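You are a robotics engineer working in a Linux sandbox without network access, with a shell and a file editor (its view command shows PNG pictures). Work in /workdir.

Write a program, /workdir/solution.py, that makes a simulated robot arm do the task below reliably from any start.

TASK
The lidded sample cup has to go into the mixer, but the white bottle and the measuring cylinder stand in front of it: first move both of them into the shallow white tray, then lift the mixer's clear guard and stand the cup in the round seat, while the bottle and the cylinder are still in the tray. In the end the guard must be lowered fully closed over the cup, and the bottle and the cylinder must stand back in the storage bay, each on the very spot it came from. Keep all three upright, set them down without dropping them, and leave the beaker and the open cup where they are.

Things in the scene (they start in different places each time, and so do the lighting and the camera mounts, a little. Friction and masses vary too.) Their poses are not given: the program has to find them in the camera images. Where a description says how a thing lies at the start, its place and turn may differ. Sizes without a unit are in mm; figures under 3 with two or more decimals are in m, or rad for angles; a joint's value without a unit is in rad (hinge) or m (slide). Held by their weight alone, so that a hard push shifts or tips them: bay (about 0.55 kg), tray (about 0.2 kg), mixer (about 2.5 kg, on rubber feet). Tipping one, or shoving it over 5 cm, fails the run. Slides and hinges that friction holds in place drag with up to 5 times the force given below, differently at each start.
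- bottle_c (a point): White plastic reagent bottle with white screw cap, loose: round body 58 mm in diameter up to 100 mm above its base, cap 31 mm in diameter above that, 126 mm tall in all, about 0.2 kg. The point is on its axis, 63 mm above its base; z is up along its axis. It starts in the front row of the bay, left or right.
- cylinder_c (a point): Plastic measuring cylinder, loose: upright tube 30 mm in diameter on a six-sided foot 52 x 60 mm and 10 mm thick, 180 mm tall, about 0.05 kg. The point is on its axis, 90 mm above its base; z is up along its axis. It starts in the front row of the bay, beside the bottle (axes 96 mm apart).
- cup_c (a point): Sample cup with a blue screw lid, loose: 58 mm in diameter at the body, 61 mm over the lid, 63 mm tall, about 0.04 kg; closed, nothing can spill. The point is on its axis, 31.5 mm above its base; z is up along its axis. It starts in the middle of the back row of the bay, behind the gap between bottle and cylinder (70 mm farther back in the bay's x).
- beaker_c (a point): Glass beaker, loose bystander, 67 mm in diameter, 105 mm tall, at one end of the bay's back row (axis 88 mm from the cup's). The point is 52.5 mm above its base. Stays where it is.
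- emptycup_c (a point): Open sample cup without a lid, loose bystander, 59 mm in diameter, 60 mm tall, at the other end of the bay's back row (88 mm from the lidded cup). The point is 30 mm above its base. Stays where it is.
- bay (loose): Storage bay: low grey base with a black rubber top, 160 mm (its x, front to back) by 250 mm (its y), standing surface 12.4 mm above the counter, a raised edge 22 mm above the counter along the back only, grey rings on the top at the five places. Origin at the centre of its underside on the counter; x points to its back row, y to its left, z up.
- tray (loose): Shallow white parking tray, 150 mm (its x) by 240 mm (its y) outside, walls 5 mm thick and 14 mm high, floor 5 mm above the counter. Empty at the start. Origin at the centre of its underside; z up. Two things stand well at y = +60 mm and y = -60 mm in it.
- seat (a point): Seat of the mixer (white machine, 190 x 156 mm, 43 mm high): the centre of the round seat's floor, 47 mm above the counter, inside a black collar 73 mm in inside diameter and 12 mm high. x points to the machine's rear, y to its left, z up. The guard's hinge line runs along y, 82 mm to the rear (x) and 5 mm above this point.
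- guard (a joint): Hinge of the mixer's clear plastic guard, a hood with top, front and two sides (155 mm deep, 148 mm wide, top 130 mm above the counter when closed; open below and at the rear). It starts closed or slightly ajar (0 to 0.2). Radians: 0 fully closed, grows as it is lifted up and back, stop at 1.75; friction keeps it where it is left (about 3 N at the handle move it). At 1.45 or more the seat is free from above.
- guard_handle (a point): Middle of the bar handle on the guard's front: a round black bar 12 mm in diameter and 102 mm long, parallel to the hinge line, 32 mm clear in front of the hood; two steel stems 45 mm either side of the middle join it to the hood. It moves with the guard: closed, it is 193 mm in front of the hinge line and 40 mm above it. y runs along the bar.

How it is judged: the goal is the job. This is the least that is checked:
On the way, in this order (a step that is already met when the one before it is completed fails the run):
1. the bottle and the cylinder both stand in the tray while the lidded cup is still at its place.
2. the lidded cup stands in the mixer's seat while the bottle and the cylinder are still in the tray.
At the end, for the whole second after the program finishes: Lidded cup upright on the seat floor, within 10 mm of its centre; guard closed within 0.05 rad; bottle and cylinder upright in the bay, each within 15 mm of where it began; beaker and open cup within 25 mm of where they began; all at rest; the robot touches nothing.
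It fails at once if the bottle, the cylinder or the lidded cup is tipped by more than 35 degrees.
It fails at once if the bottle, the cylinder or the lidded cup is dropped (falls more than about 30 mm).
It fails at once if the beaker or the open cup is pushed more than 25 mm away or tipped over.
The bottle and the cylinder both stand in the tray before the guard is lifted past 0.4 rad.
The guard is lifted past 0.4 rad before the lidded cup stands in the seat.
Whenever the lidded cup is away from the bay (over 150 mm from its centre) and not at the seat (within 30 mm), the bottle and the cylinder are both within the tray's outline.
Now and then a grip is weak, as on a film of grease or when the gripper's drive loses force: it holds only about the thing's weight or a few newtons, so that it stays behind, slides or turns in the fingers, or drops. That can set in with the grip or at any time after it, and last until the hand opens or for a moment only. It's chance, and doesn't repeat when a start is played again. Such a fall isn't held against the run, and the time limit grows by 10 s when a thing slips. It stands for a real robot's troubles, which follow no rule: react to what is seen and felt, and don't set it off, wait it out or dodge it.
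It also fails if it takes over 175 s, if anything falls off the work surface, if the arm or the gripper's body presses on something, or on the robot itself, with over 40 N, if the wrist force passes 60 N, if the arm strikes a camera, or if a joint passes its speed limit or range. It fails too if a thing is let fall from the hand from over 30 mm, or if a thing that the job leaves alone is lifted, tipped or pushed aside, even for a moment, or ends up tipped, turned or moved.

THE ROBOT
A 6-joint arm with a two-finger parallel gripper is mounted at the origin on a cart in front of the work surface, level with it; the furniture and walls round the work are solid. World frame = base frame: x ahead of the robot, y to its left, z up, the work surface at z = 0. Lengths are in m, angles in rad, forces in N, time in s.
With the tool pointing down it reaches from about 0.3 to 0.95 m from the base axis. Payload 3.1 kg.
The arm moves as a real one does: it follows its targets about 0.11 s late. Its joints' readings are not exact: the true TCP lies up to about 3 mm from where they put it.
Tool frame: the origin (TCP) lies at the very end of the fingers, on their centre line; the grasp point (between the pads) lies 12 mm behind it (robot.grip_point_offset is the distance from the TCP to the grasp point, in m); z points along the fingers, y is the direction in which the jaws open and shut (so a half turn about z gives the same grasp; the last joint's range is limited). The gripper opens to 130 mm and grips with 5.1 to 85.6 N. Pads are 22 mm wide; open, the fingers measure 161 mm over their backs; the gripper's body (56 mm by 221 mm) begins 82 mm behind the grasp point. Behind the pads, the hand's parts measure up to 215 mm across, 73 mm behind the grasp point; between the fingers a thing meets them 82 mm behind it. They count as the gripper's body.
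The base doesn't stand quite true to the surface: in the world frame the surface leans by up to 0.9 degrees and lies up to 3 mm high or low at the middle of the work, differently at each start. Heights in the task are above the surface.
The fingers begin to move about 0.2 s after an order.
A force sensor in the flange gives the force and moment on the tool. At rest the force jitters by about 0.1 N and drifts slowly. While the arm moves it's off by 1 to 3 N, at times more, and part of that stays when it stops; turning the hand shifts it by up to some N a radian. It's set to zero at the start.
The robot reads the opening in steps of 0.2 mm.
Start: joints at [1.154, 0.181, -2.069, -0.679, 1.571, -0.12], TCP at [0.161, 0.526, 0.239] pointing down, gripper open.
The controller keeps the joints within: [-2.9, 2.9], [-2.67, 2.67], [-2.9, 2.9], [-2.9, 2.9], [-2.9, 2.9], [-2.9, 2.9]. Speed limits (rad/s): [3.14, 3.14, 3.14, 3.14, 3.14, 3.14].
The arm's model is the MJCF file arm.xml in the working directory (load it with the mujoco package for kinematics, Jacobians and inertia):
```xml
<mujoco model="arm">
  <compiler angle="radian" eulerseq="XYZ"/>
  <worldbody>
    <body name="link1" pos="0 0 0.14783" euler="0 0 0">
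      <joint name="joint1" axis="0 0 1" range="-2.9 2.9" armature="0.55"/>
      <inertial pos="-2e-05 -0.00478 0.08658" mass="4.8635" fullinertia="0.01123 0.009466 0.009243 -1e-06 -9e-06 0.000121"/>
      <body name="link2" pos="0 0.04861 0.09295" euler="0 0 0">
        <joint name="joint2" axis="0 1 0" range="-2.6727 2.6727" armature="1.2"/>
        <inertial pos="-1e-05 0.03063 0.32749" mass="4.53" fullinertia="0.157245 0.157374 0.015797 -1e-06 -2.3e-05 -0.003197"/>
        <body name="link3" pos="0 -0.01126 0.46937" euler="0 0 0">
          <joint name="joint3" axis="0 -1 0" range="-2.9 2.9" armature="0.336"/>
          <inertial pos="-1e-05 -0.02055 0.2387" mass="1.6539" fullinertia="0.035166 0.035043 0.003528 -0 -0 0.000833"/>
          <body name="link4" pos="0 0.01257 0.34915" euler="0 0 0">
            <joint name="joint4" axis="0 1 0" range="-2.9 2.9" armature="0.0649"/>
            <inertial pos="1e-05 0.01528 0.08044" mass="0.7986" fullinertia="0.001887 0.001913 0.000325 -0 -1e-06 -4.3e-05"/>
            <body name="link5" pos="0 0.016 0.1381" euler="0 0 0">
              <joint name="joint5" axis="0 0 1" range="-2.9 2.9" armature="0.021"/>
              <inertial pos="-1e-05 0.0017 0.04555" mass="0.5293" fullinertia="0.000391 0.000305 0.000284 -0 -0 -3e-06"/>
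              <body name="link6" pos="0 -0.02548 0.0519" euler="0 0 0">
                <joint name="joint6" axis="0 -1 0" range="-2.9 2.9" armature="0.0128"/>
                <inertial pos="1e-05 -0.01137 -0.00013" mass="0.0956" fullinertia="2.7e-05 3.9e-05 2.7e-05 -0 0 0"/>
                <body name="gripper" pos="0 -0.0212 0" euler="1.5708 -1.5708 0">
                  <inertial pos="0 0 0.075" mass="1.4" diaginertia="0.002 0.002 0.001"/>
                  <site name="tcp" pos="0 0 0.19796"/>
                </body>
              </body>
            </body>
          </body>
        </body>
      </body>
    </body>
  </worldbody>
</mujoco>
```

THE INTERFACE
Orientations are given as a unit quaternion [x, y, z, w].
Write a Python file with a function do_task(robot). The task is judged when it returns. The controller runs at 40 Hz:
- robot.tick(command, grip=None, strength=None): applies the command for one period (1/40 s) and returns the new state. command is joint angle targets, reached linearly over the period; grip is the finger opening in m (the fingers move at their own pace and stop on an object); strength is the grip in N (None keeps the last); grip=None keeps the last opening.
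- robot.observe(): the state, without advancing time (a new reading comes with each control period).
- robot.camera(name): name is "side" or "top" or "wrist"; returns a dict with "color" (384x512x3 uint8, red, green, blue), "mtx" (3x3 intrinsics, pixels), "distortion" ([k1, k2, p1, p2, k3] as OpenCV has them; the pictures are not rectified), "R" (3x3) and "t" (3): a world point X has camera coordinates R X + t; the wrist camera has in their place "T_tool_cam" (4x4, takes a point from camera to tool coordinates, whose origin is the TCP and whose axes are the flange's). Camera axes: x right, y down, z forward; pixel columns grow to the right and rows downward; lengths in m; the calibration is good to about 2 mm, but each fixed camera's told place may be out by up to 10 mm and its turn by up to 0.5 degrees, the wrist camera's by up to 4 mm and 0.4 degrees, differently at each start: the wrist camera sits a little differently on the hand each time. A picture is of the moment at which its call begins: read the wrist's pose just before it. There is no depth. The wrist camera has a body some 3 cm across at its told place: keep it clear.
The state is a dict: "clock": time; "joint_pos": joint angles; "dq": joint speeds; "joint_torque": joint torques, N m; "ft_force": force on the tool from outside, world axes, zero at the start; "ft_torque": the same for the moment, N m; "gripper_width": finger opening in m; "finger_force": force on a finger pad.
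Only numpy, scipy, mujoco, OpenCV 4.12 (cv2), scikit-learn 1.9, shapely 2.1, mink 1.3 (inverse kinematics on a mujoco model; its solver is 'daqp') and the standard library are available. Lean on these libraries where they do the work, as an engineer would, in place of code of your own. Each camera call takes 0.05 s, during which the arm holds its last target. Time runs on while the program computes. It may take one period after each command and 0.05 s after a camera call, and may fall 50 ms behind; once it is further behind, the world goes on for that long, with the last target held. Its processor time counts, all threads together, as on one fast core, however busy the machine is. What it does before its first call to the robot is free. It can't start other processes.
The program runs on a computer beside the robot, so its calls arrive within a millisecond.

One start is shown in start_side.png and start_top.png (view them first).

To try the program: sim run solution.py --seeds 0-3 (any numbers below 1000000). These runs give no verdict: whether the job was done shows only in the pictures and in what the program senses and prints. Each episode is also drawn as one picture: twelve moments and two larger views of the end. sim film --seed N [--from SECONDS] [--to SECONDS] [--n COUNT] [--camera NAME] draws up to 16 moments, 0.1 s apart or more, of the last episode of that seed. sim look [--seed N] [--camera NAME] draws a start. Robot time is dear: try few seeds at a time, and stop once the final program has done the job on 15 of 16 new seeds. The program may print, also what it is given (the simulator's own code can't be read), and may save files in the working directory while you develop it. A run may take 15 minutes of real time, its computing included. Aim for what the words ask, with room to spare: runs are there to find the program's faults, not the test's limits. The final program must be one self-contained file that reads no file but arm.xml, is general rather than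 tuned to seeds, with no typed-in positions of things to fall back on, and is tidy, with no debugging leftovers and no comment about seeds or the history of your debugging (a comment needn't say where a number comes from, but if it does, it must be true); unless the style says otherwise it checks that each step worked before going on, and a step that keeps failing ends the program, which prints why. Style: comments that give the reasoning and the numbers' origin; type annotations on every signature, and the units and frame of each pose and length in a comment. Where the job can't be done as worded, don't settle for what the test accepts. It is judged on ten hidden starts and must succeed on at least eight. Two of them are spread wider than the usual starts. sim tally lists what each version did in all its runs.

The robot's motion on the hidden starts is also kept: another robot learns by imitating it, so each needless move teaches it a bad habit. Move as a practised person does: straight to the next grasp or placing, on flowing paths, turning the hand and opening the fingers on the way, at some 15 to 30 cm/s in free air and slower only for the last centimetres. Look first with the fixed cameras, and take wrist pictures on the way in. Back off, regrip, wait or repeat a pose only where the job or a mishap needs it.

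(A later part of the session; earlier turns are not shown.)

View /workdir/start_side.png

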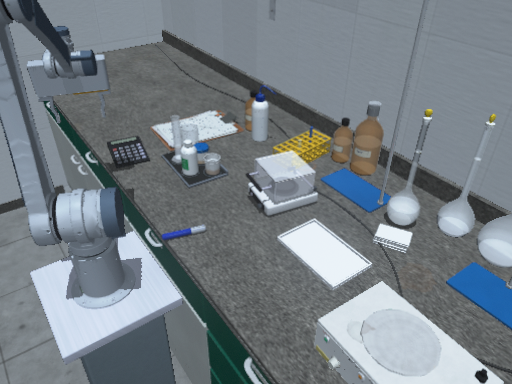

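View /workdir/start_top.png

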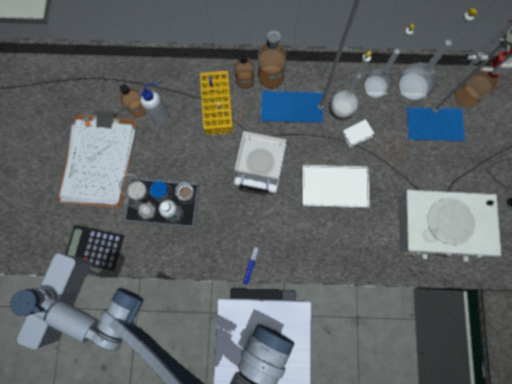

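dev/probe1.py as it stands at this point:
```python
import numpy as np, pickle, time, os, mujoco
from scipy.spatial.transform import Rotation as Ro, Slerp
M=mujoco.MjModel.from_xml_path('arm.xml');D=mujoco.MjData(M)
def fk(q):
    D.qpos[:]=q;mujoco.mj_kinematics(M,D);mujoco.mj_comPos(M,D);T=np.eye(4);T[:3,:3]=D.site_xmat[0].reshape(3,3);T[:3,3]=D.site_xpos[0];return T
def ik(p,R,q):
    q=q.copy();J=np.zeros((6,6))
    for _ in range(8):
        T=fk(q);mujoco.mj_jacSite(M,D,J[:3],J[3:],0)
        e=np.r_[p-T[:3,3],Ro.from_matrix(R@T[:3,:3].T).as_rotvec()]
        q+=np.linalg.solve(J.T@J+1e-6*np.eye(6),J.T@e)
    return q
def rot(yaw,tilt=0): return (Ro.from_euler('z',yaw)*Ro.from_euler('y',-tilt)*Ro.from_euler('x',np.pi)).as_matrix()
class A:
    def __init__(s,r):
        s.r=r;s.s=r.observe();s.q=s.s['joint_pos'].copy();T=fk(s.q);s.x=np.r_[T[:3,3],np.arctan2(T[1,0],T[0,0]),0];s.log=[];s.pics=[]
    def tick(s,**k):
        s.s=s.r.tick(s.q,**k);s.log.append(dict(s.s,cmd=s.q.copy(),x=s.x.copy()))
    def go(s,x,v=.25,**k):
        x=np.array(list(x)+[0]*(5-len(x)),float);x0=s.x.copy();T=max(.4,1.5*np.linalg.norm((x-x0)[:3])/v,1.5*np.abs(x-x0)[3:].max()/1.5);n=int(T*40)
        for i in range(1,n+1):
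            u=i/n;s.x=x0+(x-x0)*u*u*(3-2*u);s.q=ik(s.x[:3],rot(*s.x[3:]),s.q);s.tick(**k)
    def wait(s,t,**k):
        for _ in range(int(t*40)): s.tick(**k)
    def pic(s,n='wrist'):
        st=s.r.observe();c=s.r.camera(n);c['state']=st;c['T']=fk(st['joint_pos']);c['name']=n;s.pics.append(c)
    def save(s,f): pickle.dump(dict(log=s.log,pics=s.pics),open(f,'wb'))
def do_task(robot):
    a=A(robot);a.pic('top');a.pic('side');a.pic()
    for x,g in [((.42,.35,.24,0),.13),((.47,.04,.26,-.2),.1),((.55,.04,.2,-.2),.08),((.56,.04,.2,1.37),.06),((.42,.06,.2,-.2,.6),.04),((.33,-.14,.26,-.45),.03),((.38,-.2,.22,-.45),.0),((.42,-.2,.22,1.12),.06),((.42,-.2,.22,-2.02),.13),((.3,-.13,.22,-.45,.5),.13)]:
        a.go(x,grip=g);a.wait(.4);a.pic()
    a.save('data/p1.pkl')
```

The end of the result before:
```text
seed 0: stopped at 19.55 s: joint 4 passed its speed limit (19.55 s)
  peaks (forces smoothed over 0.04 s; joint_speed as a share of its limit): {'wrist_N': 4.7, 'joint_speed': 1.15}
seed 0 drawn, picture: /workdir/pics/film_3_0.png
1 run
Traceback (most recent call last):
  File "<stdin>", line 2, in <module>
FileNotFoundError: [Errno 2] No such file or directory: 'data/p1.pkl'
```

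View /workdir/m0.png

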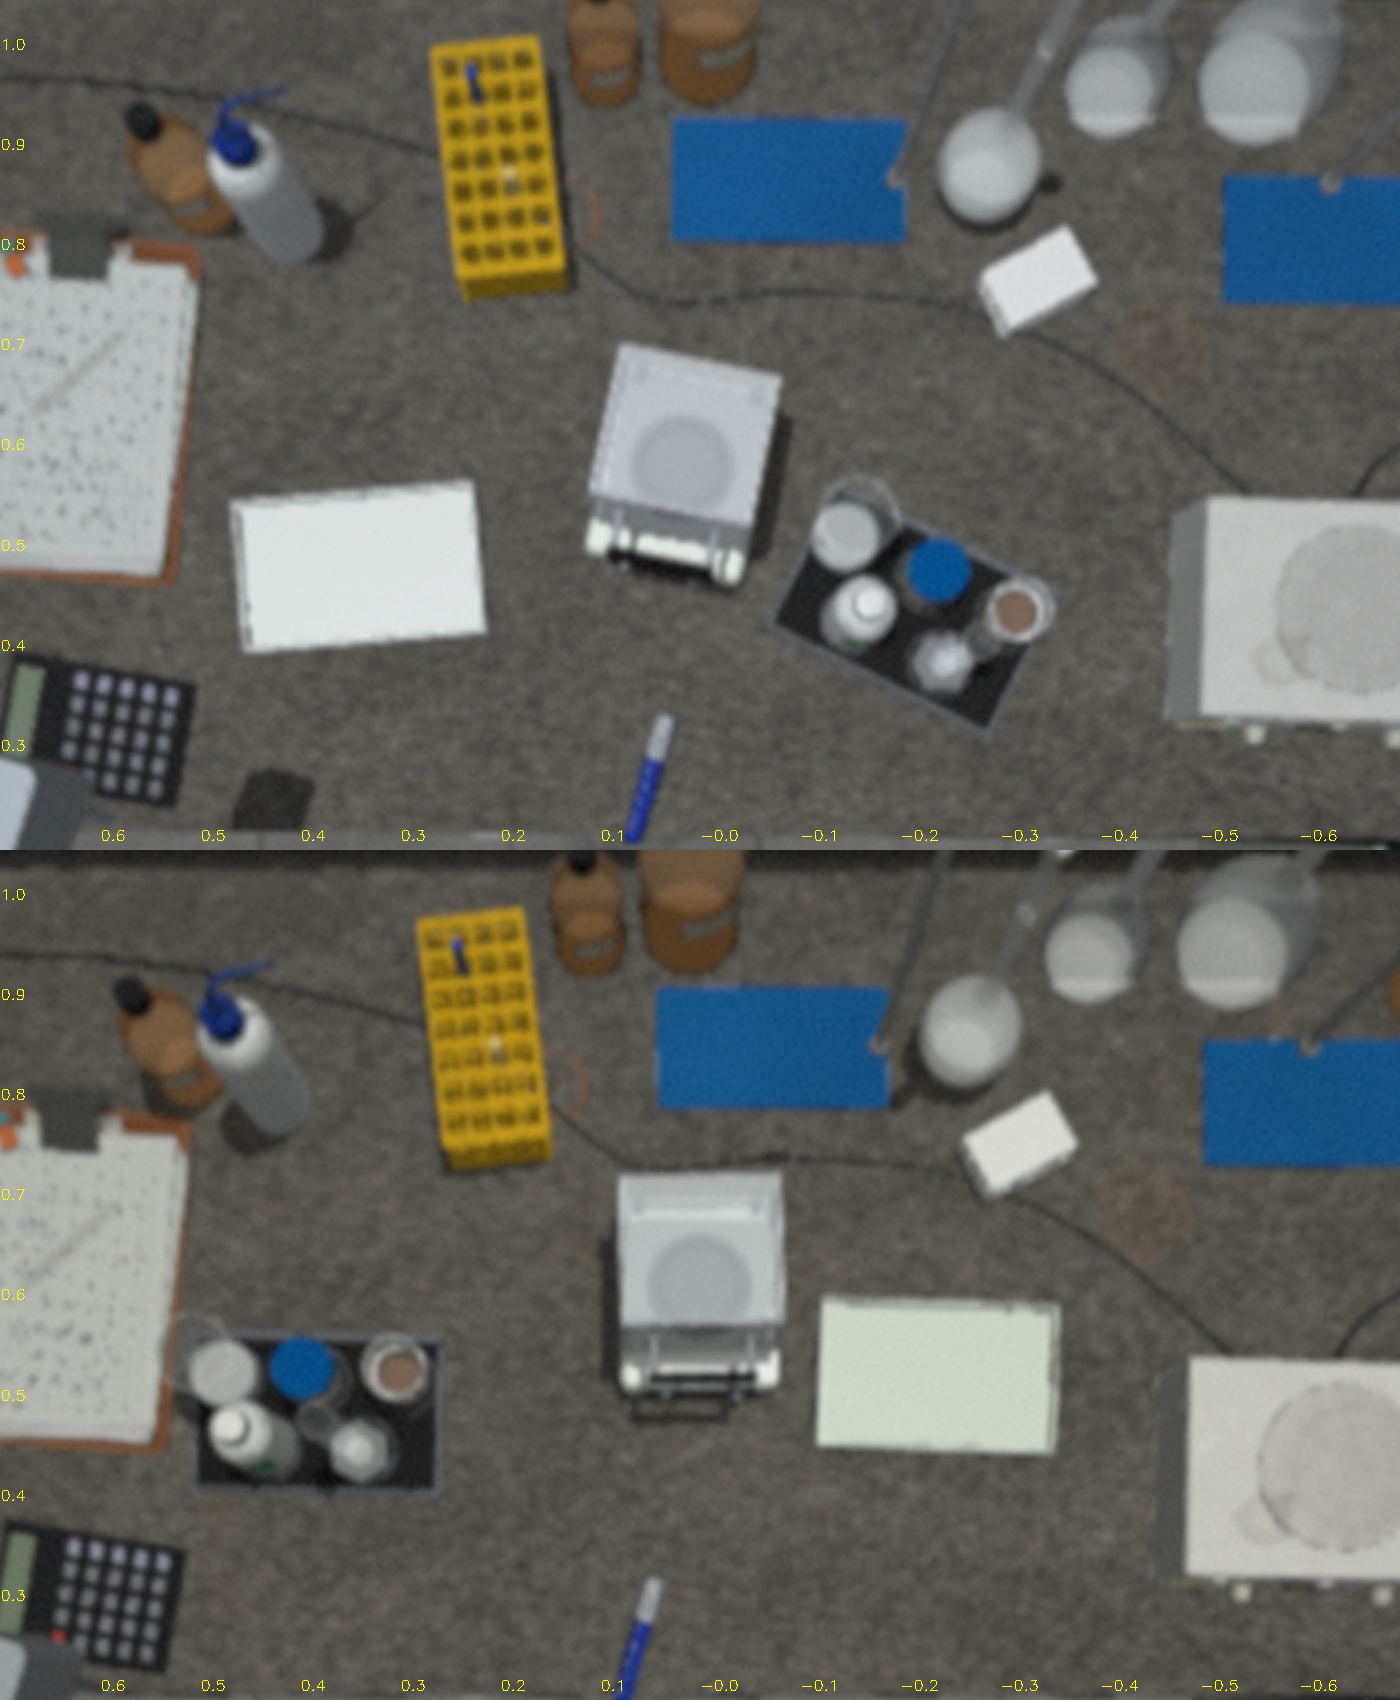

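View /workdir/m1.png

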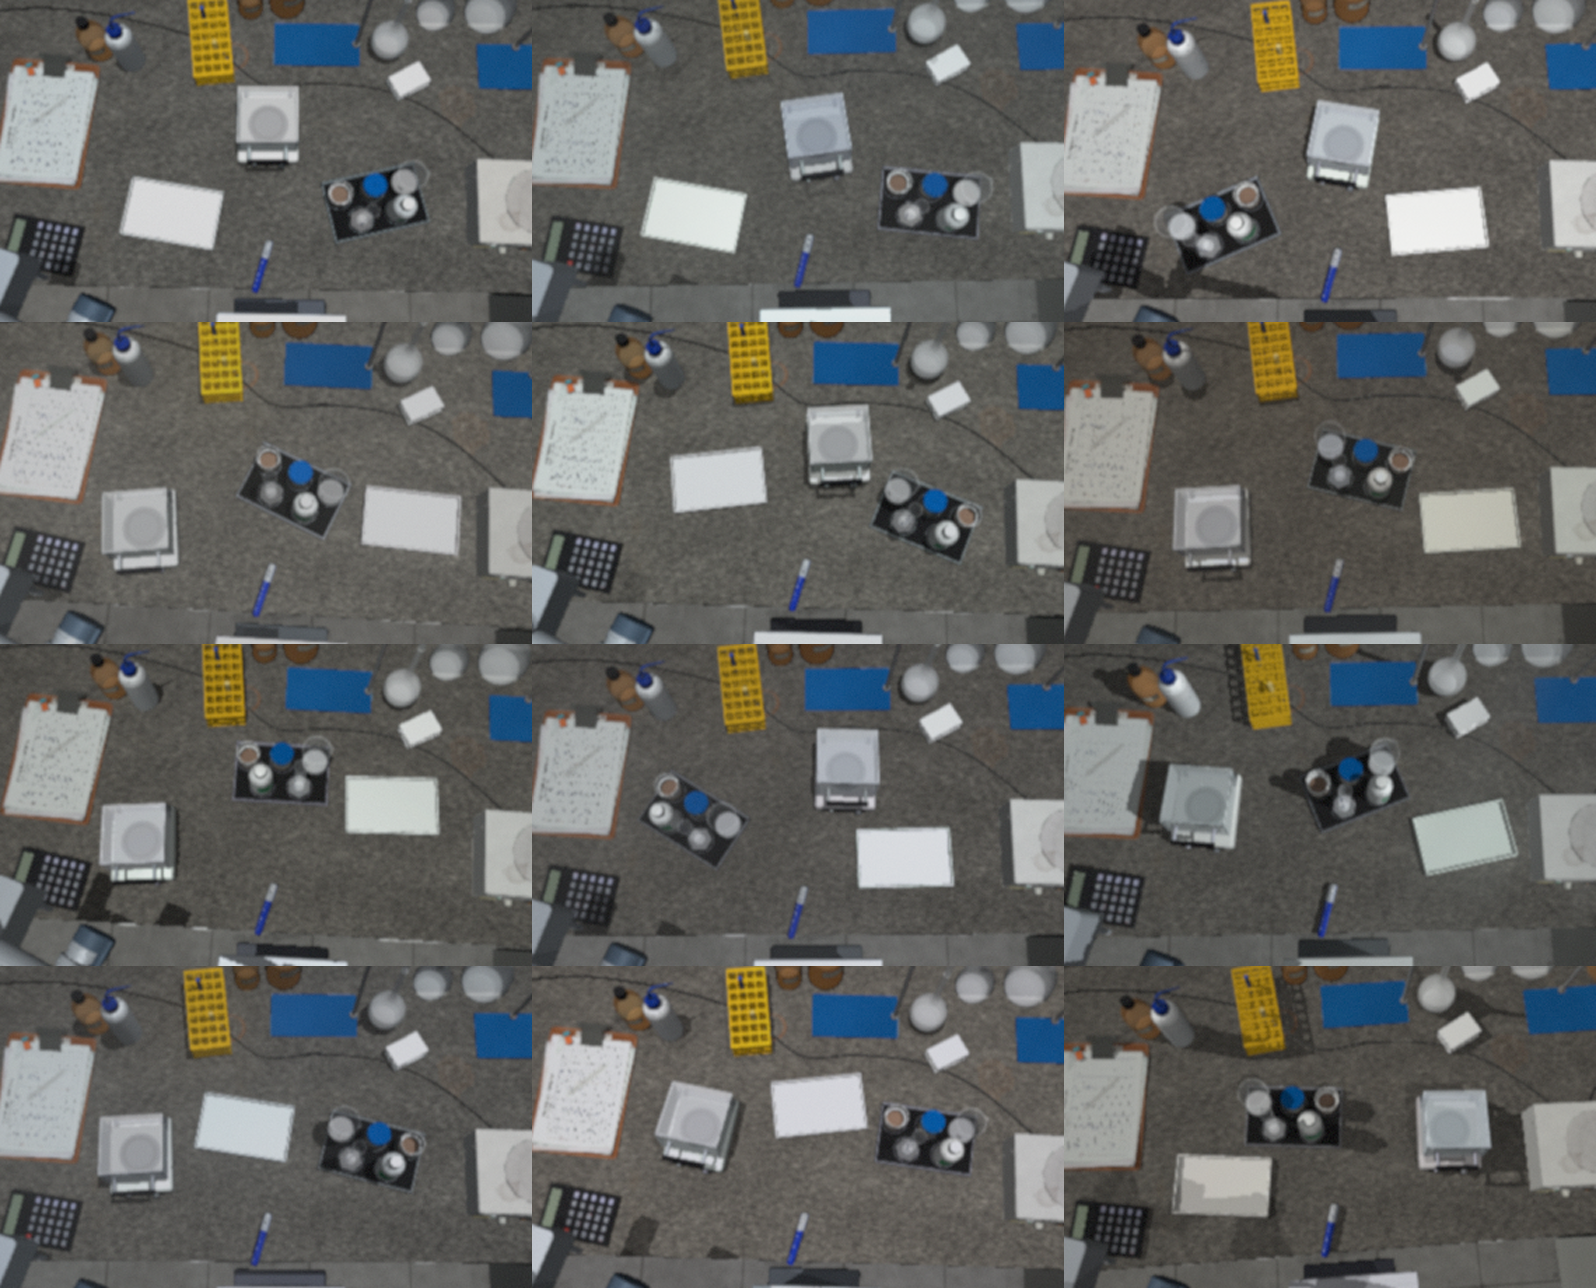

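```bash
cd /workdir; sed -i 's/,((.3,-.13,.22,-.45,.5),.13)\]/]/; s/a.wait(.4);a.pic()/a.wait(.4);a.pic();a.save("data\/p1.pkl")/' dev/probe1.py
sim run dev/probe1.py --seeds 0; python - <<E
import pickle,cv2,numpy as np
d=pickle.load(open('data/p1.pkl','rb'))
ims=[cv2.resize(p['color'][...,::-1],None,fx=1.6,fy=1.6,interpolation=cv2.INTER_CUBIC) for p in d['pics'][2:]]
cv2.imwrite('m0.png',np.vstack([np.hstack(ims[i*2:i*2+2]) for i in range(3)]))
cv2.imwrite('m1.png',np.vstack([np.hstack(ims[i*2:i*2+2]) for i in range(3,5)]))
E
```

View /workdir/m0.png

View /workdir/m1.png

View /workdir/pics/film_3_0.png

```text
seed 0: ran (19.5 s)
  peaks (forces smoothed over 0.04 s; joint_speed as a share of its limit): {'wrist_N': 3.66, 'joint_speed': 0.85}
seed 0 drawn, picture: /workdir/pics/film_4_0.png
1 run
```

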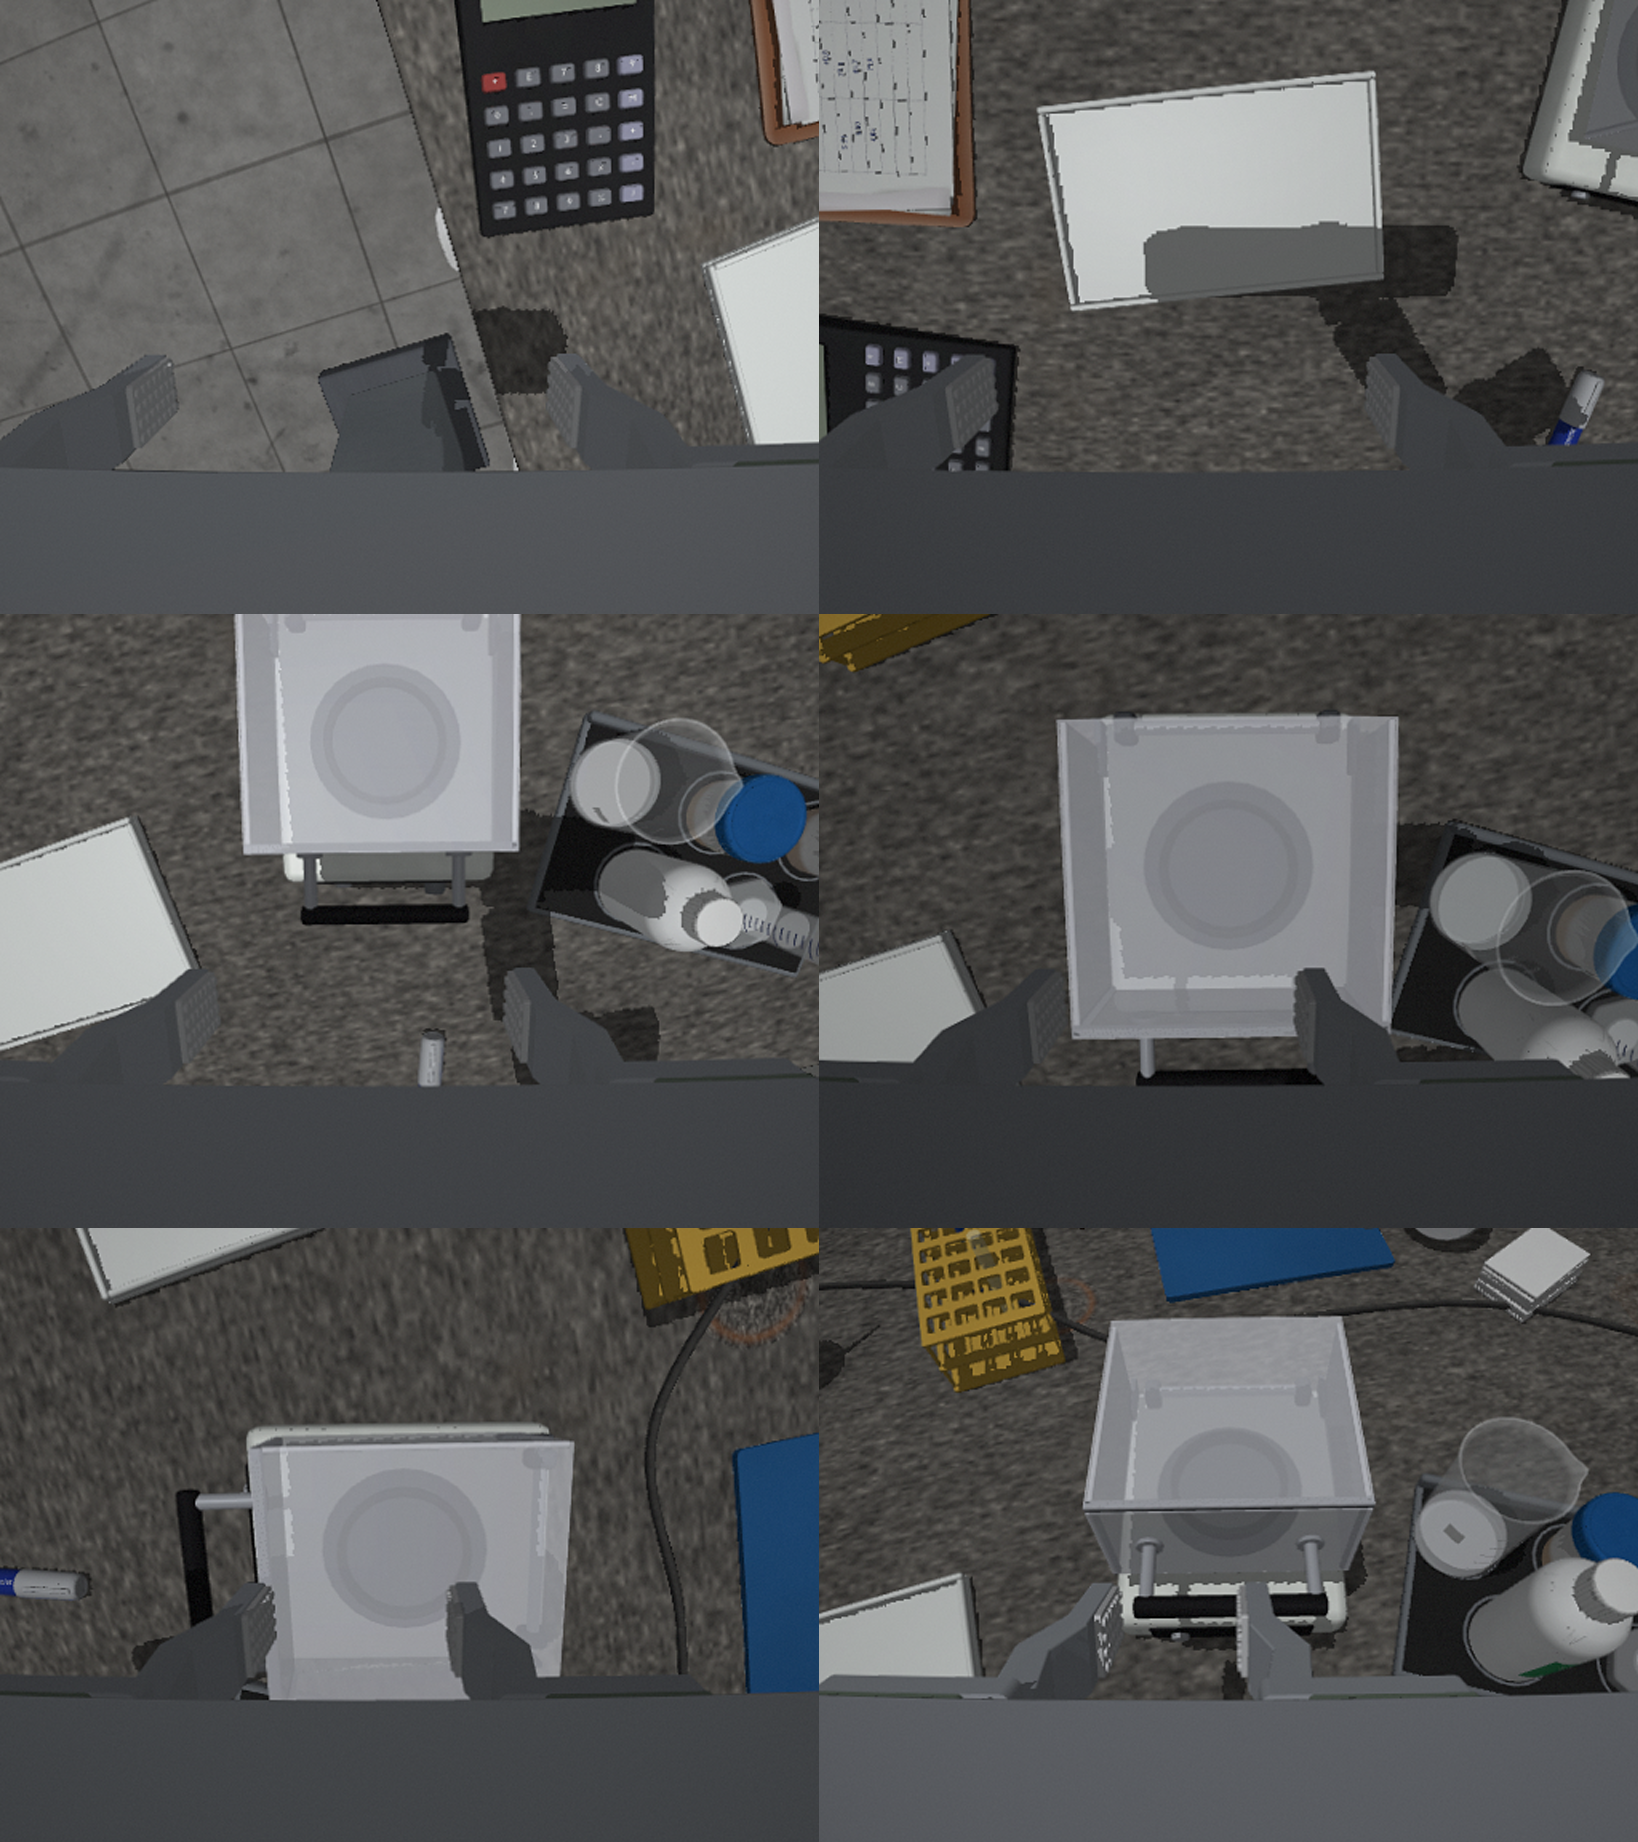

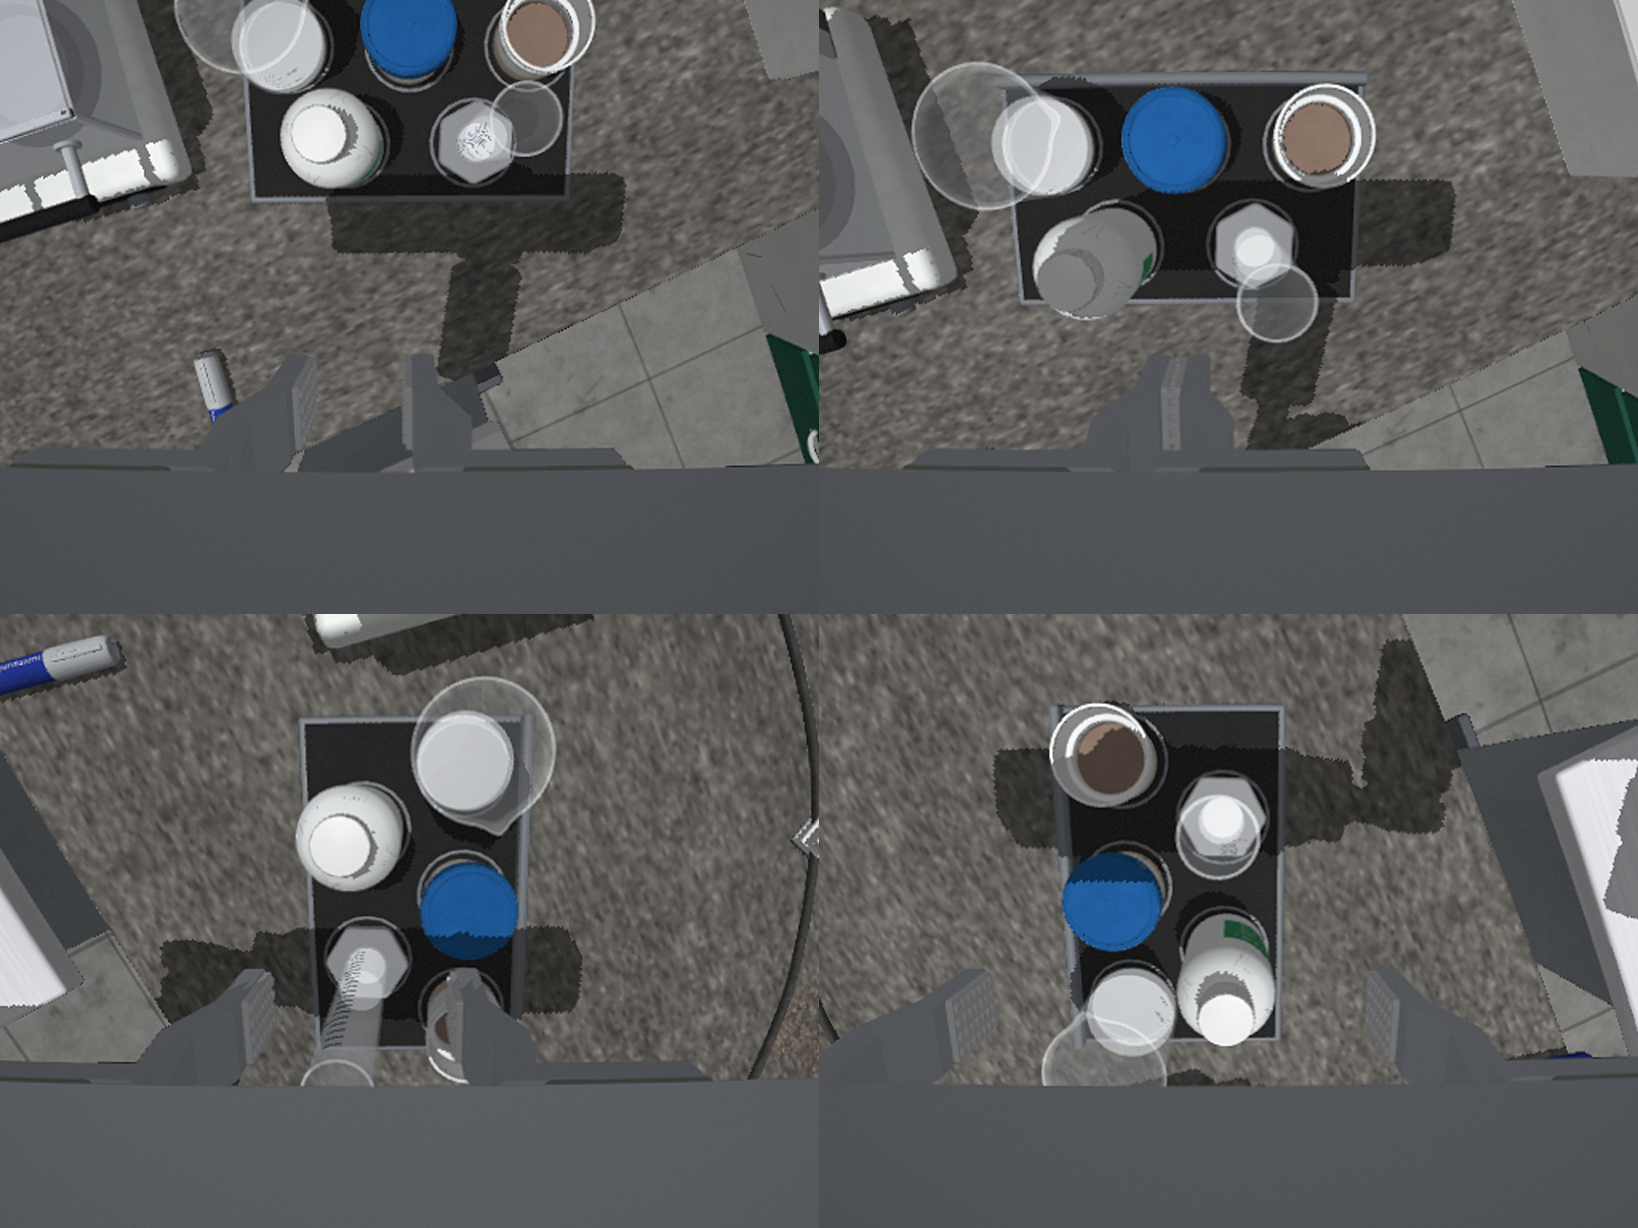

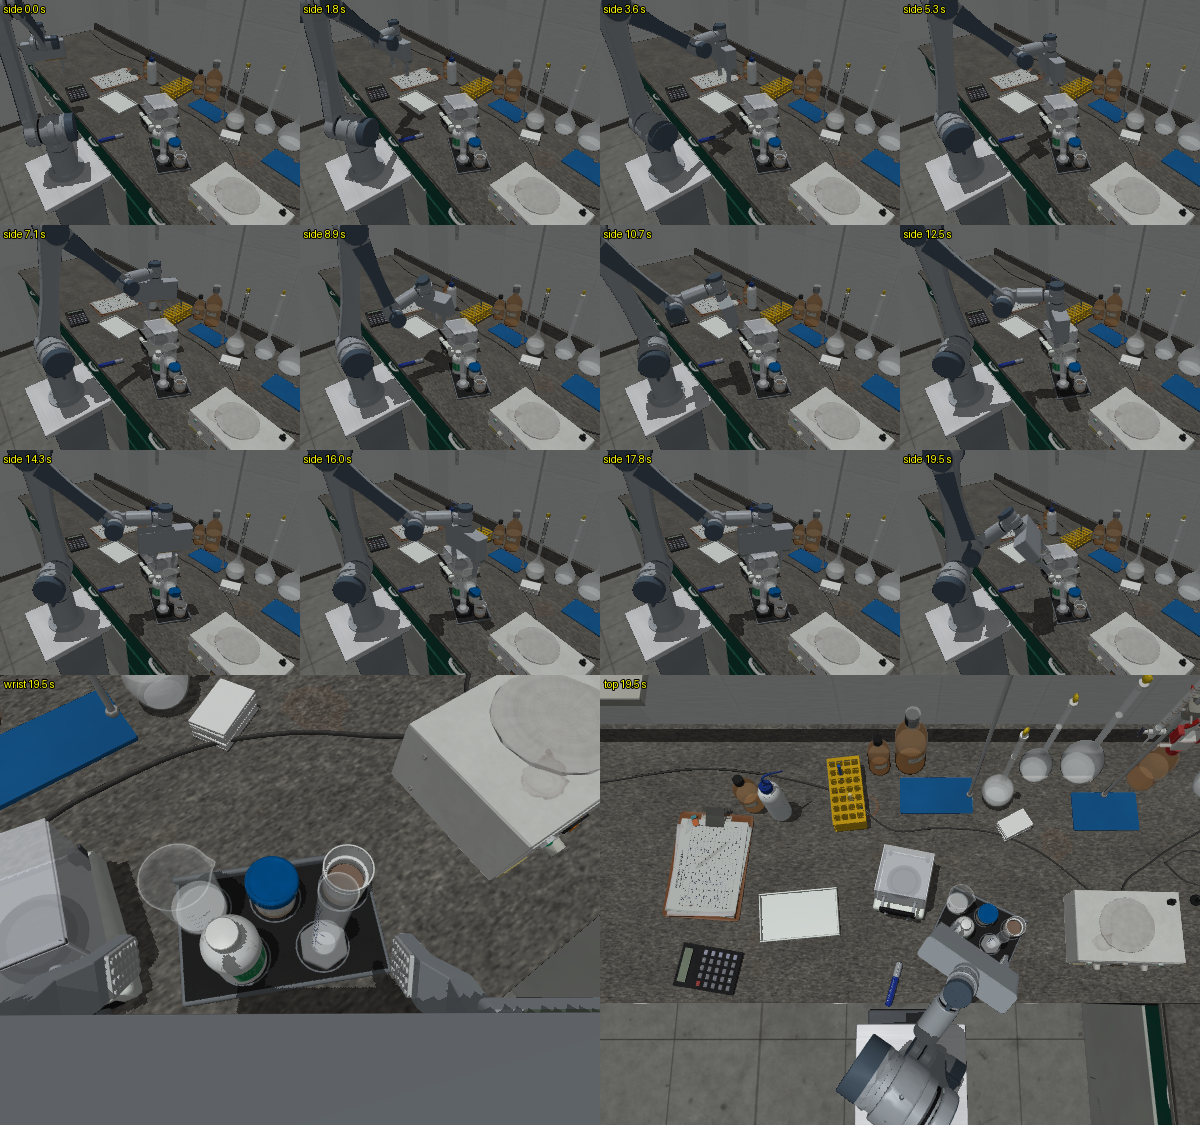

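```bash
cd /workdir; python - <<E
import pickle,cv2,numpy as np
d=pickle.load(open('data/p1.pkl','rb'))
P=d['pics']
def z(i,x0,y0,w,h,s,g=.6):
    im=(255*(P[i]['color'][y0:y0+h,x0:x0+w,::-1]/255.)**g).astype('u1');return cv2.resize(im,None,fx=s,fy=s,interpolation=cv2.INTER_CUBIC)
cv2.imwrite('m0.png',np.vstack([np.hstack([z(9,100,30,266,200,3),z(10,130,30,266,200,3)]),np.hstack([z(7,130,40,266,250,3),z(4,110,0,266,250,3)]),z(8,0,200,512,110,3.117,.5)[:,:1596]]))
L=d['log']
for k in range(0,len(L),12):
    l=L[k];print(round(l['clock'],2),(l['cmd']-l['joint_pos']).round(4),l['ft_force'].round(2),round(l['gripper_width'],4),round(l['finger_force'],1))
E
```

View /workdir/m0.png

```text
0.17 [ 0.0001 -0.0019 -0.01   -0.0188 -0.0006  0.0007] [-0.    0.12  0.23] 0.1303 0.0
0.47 [-0.0231 -0.009  -0.0072 -0.0026 -0.0017  0.0278] [ 0.14  0.36 -0.55] 0.1301 0.0
0.78 [-0.0414 -0.0087 -0.0082 -0.0013 -0.001   0.0502] [-0.63  0.35  0.82] 0.1301 0.0
1.07 [-0.0499 -0.0036 -0.0015  0.0012 -0.001   0.0593] [2.1  0.   0.28] 0.1301 0.0
1.38 [-0.0462  0.0054  0.0115  0.0059 -0.0007  0.0555] [ 3.52 -1.69 -1.38] 0.1301 0.0
1.68 [-0.0288  0.0097  0.0152  0.0066  0.0022  0.0392] [ 4.79 -4.89  0.2 ] 0.1301 0.0
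1.98 [-0.0076  0.0051  0.008   0.0036  0.0037  0.0132] [ 5.43 -5.64  0.18] 0.1301 0.0
2.27 [ 0.0002  0.0005  0.0009  0.0005  0.0009 -0.0005] [ 4.4  -4.74 -0.19] 0.1301 0.0
2.62 [-0.0106 -0.006  -0.0063 -0.0003 -0.0049 -0.0059] [ 4.45 -4.65  0.09] 0.1301 0.0
2.92 [-0.0312 -0.0182 -0.0185 -0.0011 -0.0014 -0.0196] [ 5.93 -4.8  -0.31] 0.1006 0.0
3.23 [-0.0472 -0.0206 -0.0185  0.0038 -0.0009 -0.0309] [ 4.91 -6.25  0.87] 0.1001 0.0
3.52 [-0.0546 -0.0154 -0.0109  0.0063 -0.0009 -0.0359] [ 5.73 -5.48 -0.72] 0.1001 0.0
3.83 [-0.0485 -0.0063 -0.002   0.0063 -0.0002 -0.031 ] [ 5.79 -6.23  0.27] 0.1001 0.0
4.12 [-0.026  -0.0002  0.0048  0.0043  0.0046 -0.0166] [ 5.31 -7.8   0.02] 0.1001 0.0
4.42 [-0.0008  0.0006  0.0017  0.0007  0.0018 -0.0004] [ 4.69 -6.6  -0.12] 0.1001 0.0
4.72 [-0.0014  0.0006  0.0003  0.0001  0.0004  0.0007] [ 4.98 -6.39  0.08] 0.1001 0.0
5.08 [ 0.001   0.062   0.016  -0.046  -0.003   0.0029] [ 3.91 -7.52  0.08] 0.0883 0.0
5.38 [ 0.0016  0.0336  0.0146 -0.0224 -0.0035  0.002 ] [ 5.76 -6.05 -0.4 ] 0.0799 0.0
5.67 [ 0.0015  0.001   0.     -0.001   0.0009  0.0004] [ 5.18 -6.68  0.37] 0.0799 0.0
6.03 [-0.002   0.0007  0.0008 -0.0001 -0.0026 -0.0414] [ 4.77 -6.01  0.22] 0.0799 0.0
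6.33 [-0.0018  0.0015  0.002   0.0015 -0.0024 -0.1282] [ 4.14 -5.58  0.99] 0.0602 0.0
6.62 [-0.0016  0.0019  0.0026  0.0038 -0.0024 -0.1648] [ 3.31 -2.8   0.4 ] 0.0599 0.0
6.92 [-0.0014  0.0017  0.0024  0.0049 -0.0024 -0.1468] [ 1.21 -0.32  0.72] 0.0599 0.0
7.22 [-0.0012  0.0011  0.0014  0.0046 -0.0024 -0.0862] [0.04 0.25 0.07] 0.0599 0.0
7.53 [-0.0012  0.0001  0.      0.003  -0.0017 -0.0039] [-0.46  0.54  0.11] 0.0599 0.0
7.88 [-0.0012 -0.0002 -0.0003  0.0004  0.0001  0.0012] [-0.25  0.92 -0.07] 0.0599 0.0
8.18 [-0.0132 -0.0185 -0.0377 -0.0334  0.0323  0.0749] [0.03 1.01 0.56] 0.0429 0.0
8.47 [-0.0157 -0.0197 -0.0855 -0.117   0.041   0.1377] [ 1.7  -1.1   1.76] 0.04 0.0
8.78 [ 0.0119  0.0357 -0.1047 -0.2205 -0.01    0.171 ] [ 5.96 -2.68  2.4 ] 0.04 0.0
9.07 [ 0.0477  0.1062 -0.0721 -0.2303 -0.0692  0.1442] [ 4.03 -5.49  3.51] 0.04 0.0
9.38 [ 0.0236  0.0421 -0.0542 -0.0719 -0.0357  0.0437] [ 3.82 -6.34  3.75] 0.04 0.0
9.68 [ 0.0016  0.0011 -0.0533 -0.0021 -0.0007 -0.0019] [ 3.79 -7.25  4.25] 0.04 0.0
10.03 [-0.0239 -0.0679 -0.0466  0.0895  0.0127 -0.0104] [ 3.93 -4.58  2.1 ] 0.04 0.0
10.32 [-0.0679 -0.1818  0.047   0.2802  0.0324 -0.0354] [ 3.26 -7.1   2.18] 0.03 0.0
10.62 [-0.0828 -0.0942  0.082   0.237   0.0183 -0.0465] [ 5.85 -7.76  2.24] 0.03 0.0
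10.93 [-0.0573 -0.0127  0.069   0.1266  0.0061 -0.0301] [  4.33 -10.45   0.26] 0.03 0.0
11.22 [-0.0082  0.0016  0.0231  0.0234  0.0041 -0.0026] [ 4.69 -8.63  0.45] 0.03 0.0
11.53 [0.0001 0.0006 0.004  0.001  0.0017 0.0011] [ 4.47 -7.94 -0.28] 0.03 0.0
11.88 [-0.0169  0.0631  0.0067 -0.0582 -0.0032 -0.0129] [ 3.29 -7.96  0.9 ] 0.0279 0.0
12.18 [-0.005   0.0307  0.0084 -0.0275 -0.0025 -0.0055] [ 5.75 -9.75 -1.33] 0.0005 0.0
12.47 [ 0.0001  0.0005  0.0002 -0.0011  0.0008  0.0002] [ 4.23 -7.69  0.6 ] 0.0005 0.0
12.82 [-0.0001  0.0028  0.0024 -0.0003 -0.0048 -0.0467] [ 5.1  -7.3   0.16] 0.0005 0.0
13.12 [ 0.0053  0.0065  0.0062 -0.0004 -0.0009 -0.1282] [ 4.28 -6.68  0.94] 0.0586 0.0
13.43 [ 6.300e-03  8.000e-03  7.900e-03 -1.000e-04 -9.000e-04 -1.597e-01] [ 4.67 -3.12  0.75] 0.0599 0.0
13.72 [ 0.0056  0.007   0.0073  0.0007 -0.0009 -0.1386] [ 2.28 -1.2  -0.08] 0.0599 0.0
14.03 [ 0.0034  0.0037  0.004   0.0017 -0.0009 -0.076 ] [ 0.68 -0.61  0.03] 0.0599 0.0
14.32 [ 0.0009  0.0001  0.0001  0.0018 -0.0017 -0.0021] [0.59 0.08 0.05] 0.0599 0.0
14.68 [ 0.0001  0.      0.      0.0009 -0.0004  0.0027] [ 0.62 -0.21 -0.11] 0.0599 0.0
14.97 [-0.      0.     -0.      0.0003 -0.0001  0.0518] [0.62 0.14 0.09] 0.0926 0.0
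15.28 [-0.      0.      0.      0.0003 -0.0001  0.0968] [ 2.26 -0.88 -0.1 ] 0.1298 0.0
15.57 [-0.0e+00  0.0e+00  0.0e+00  3.0e-04 -1.0e-04  1.3e-01] [ 3.45 -2.98  0.66] 0.1301 0.0
15.88 [-0.000e+00  0.000e+00  0.000e+00  3.000e-04 -1.000e-04  1.513e-01] [ 4.92 -4.08  0.04] 0.1301 0.0
16.18 [-0.000e+00  0.000e+00  0.000e+00  3.000e-04 -1.000e-04  1.587e-01] [ 4.72 -7.14  0.31] 0.1301 0.0
16.48 [-0.000e+00  0.000e+00  0.000e+00  3.000e-04 -1.000e-04  1.523e-01] [ 3.77 -9.17  0.08] 0.1301 0.0
16.77 [-0.00e+00  0.00e+00  0.00e+00  3.00e-04 -1.00e-04  1.38e-01] [  1.36 -11.39   0.33] 0.1301 0.0
17.07 [-0.000e+00  0.000e+00  0.000e+00  3.000e-04 -1.000e-04  1.118e-01] [ -0.02 -12.34   0.87] 0.1301 0.0
17.38 [-0.      0.      0.      0.0003 -0.0001  0.0737] [ -2.39 -12.67  -0.43] 0.1301 0.0
17.68 [-0.      0.      0.      0.0003 -0.0001  0.0237] [ -3.95 -11.73  -0.15] 0.1301 0.0
17.98 [-0.      0.      0.     -0.     -0.     -0.0014] [ -3.83 -11.38   0.33] 0.1301 0.0
```

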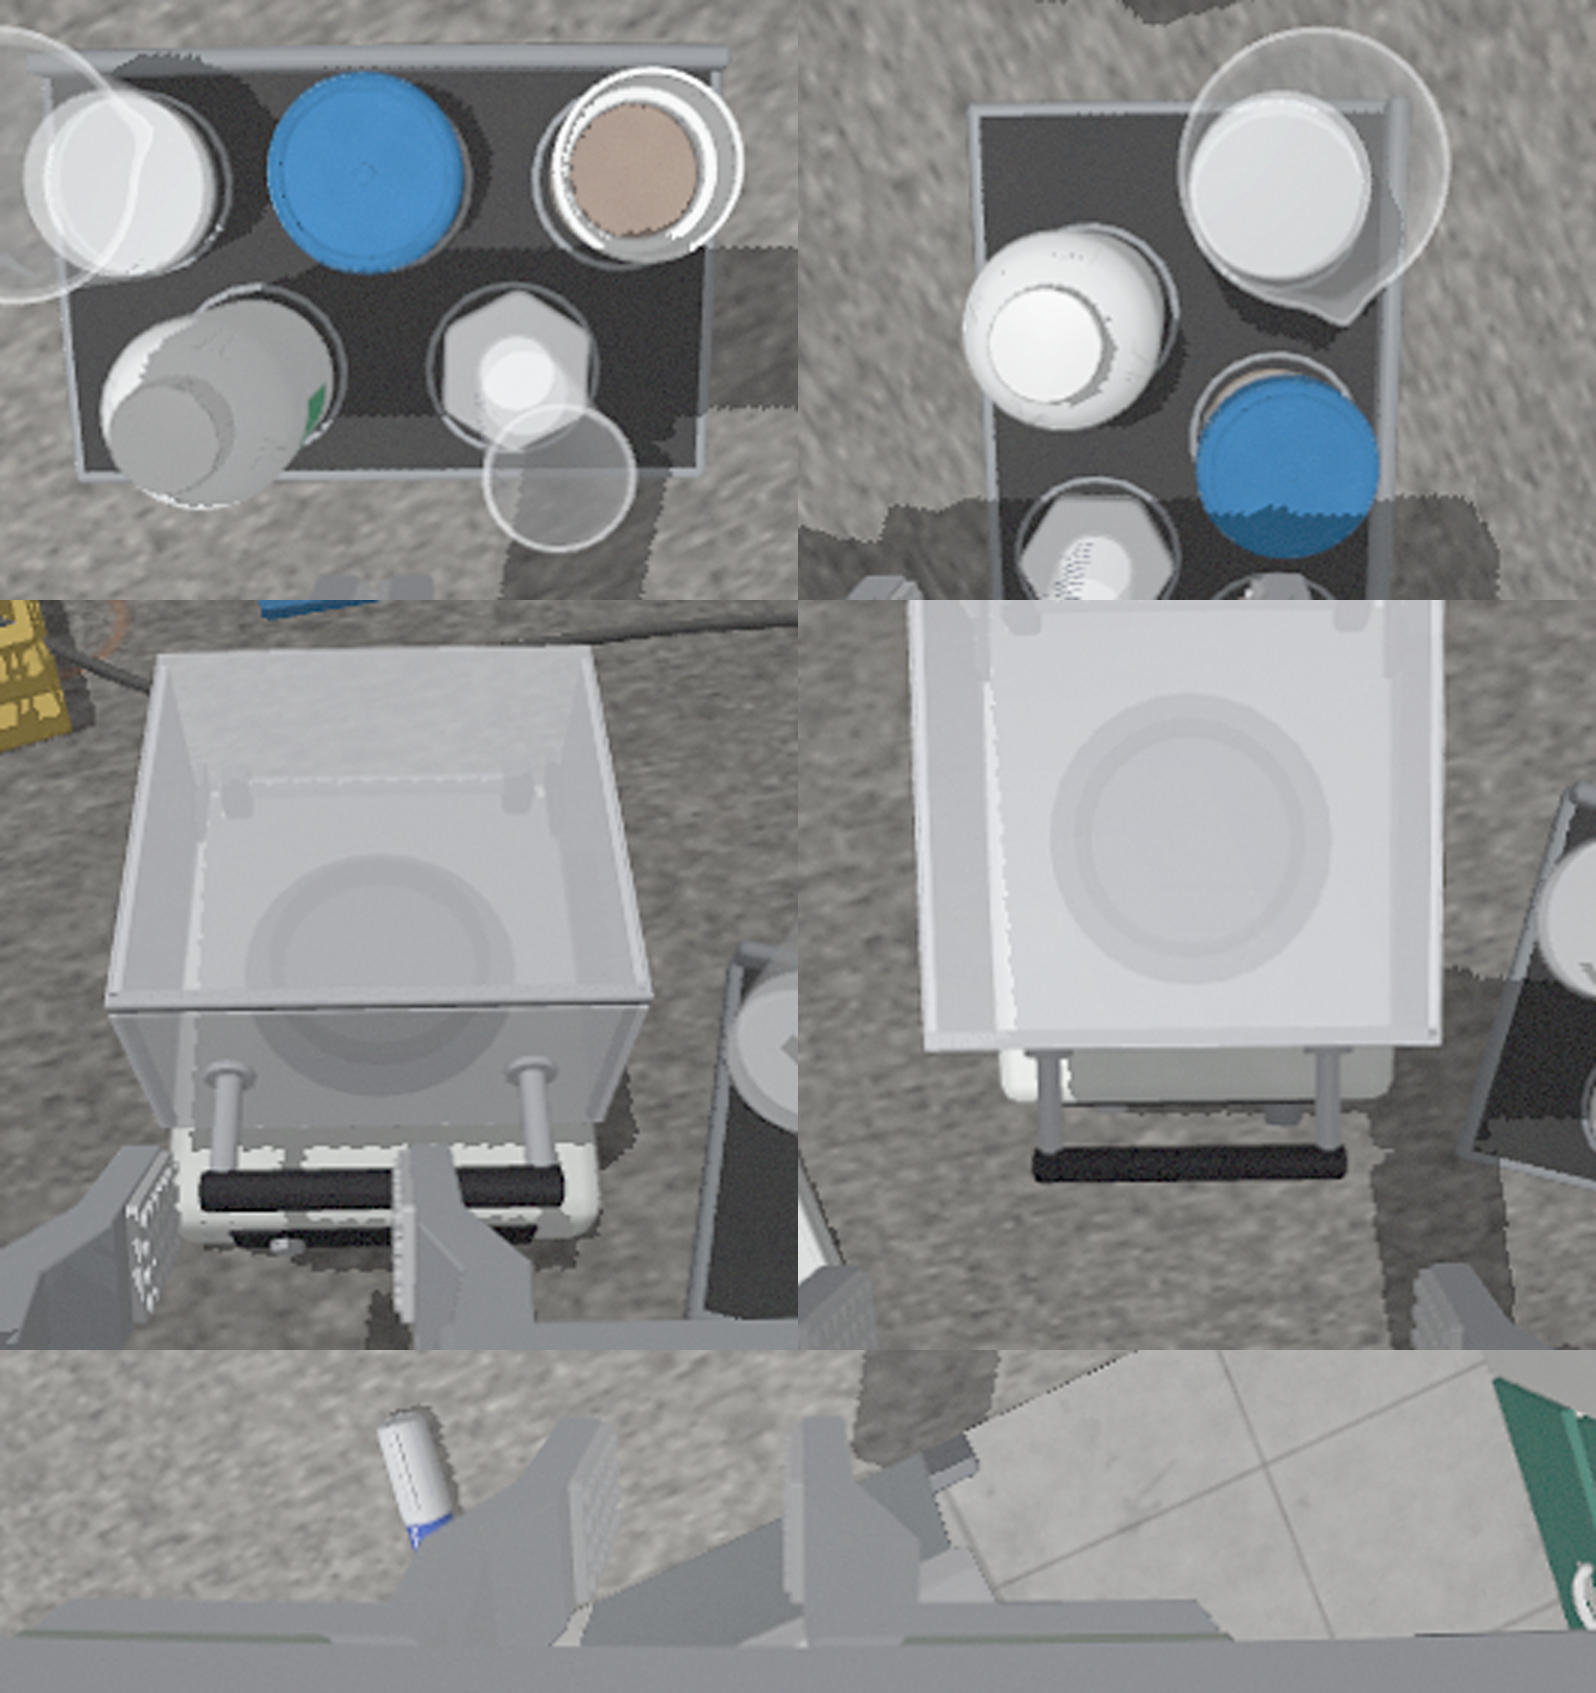

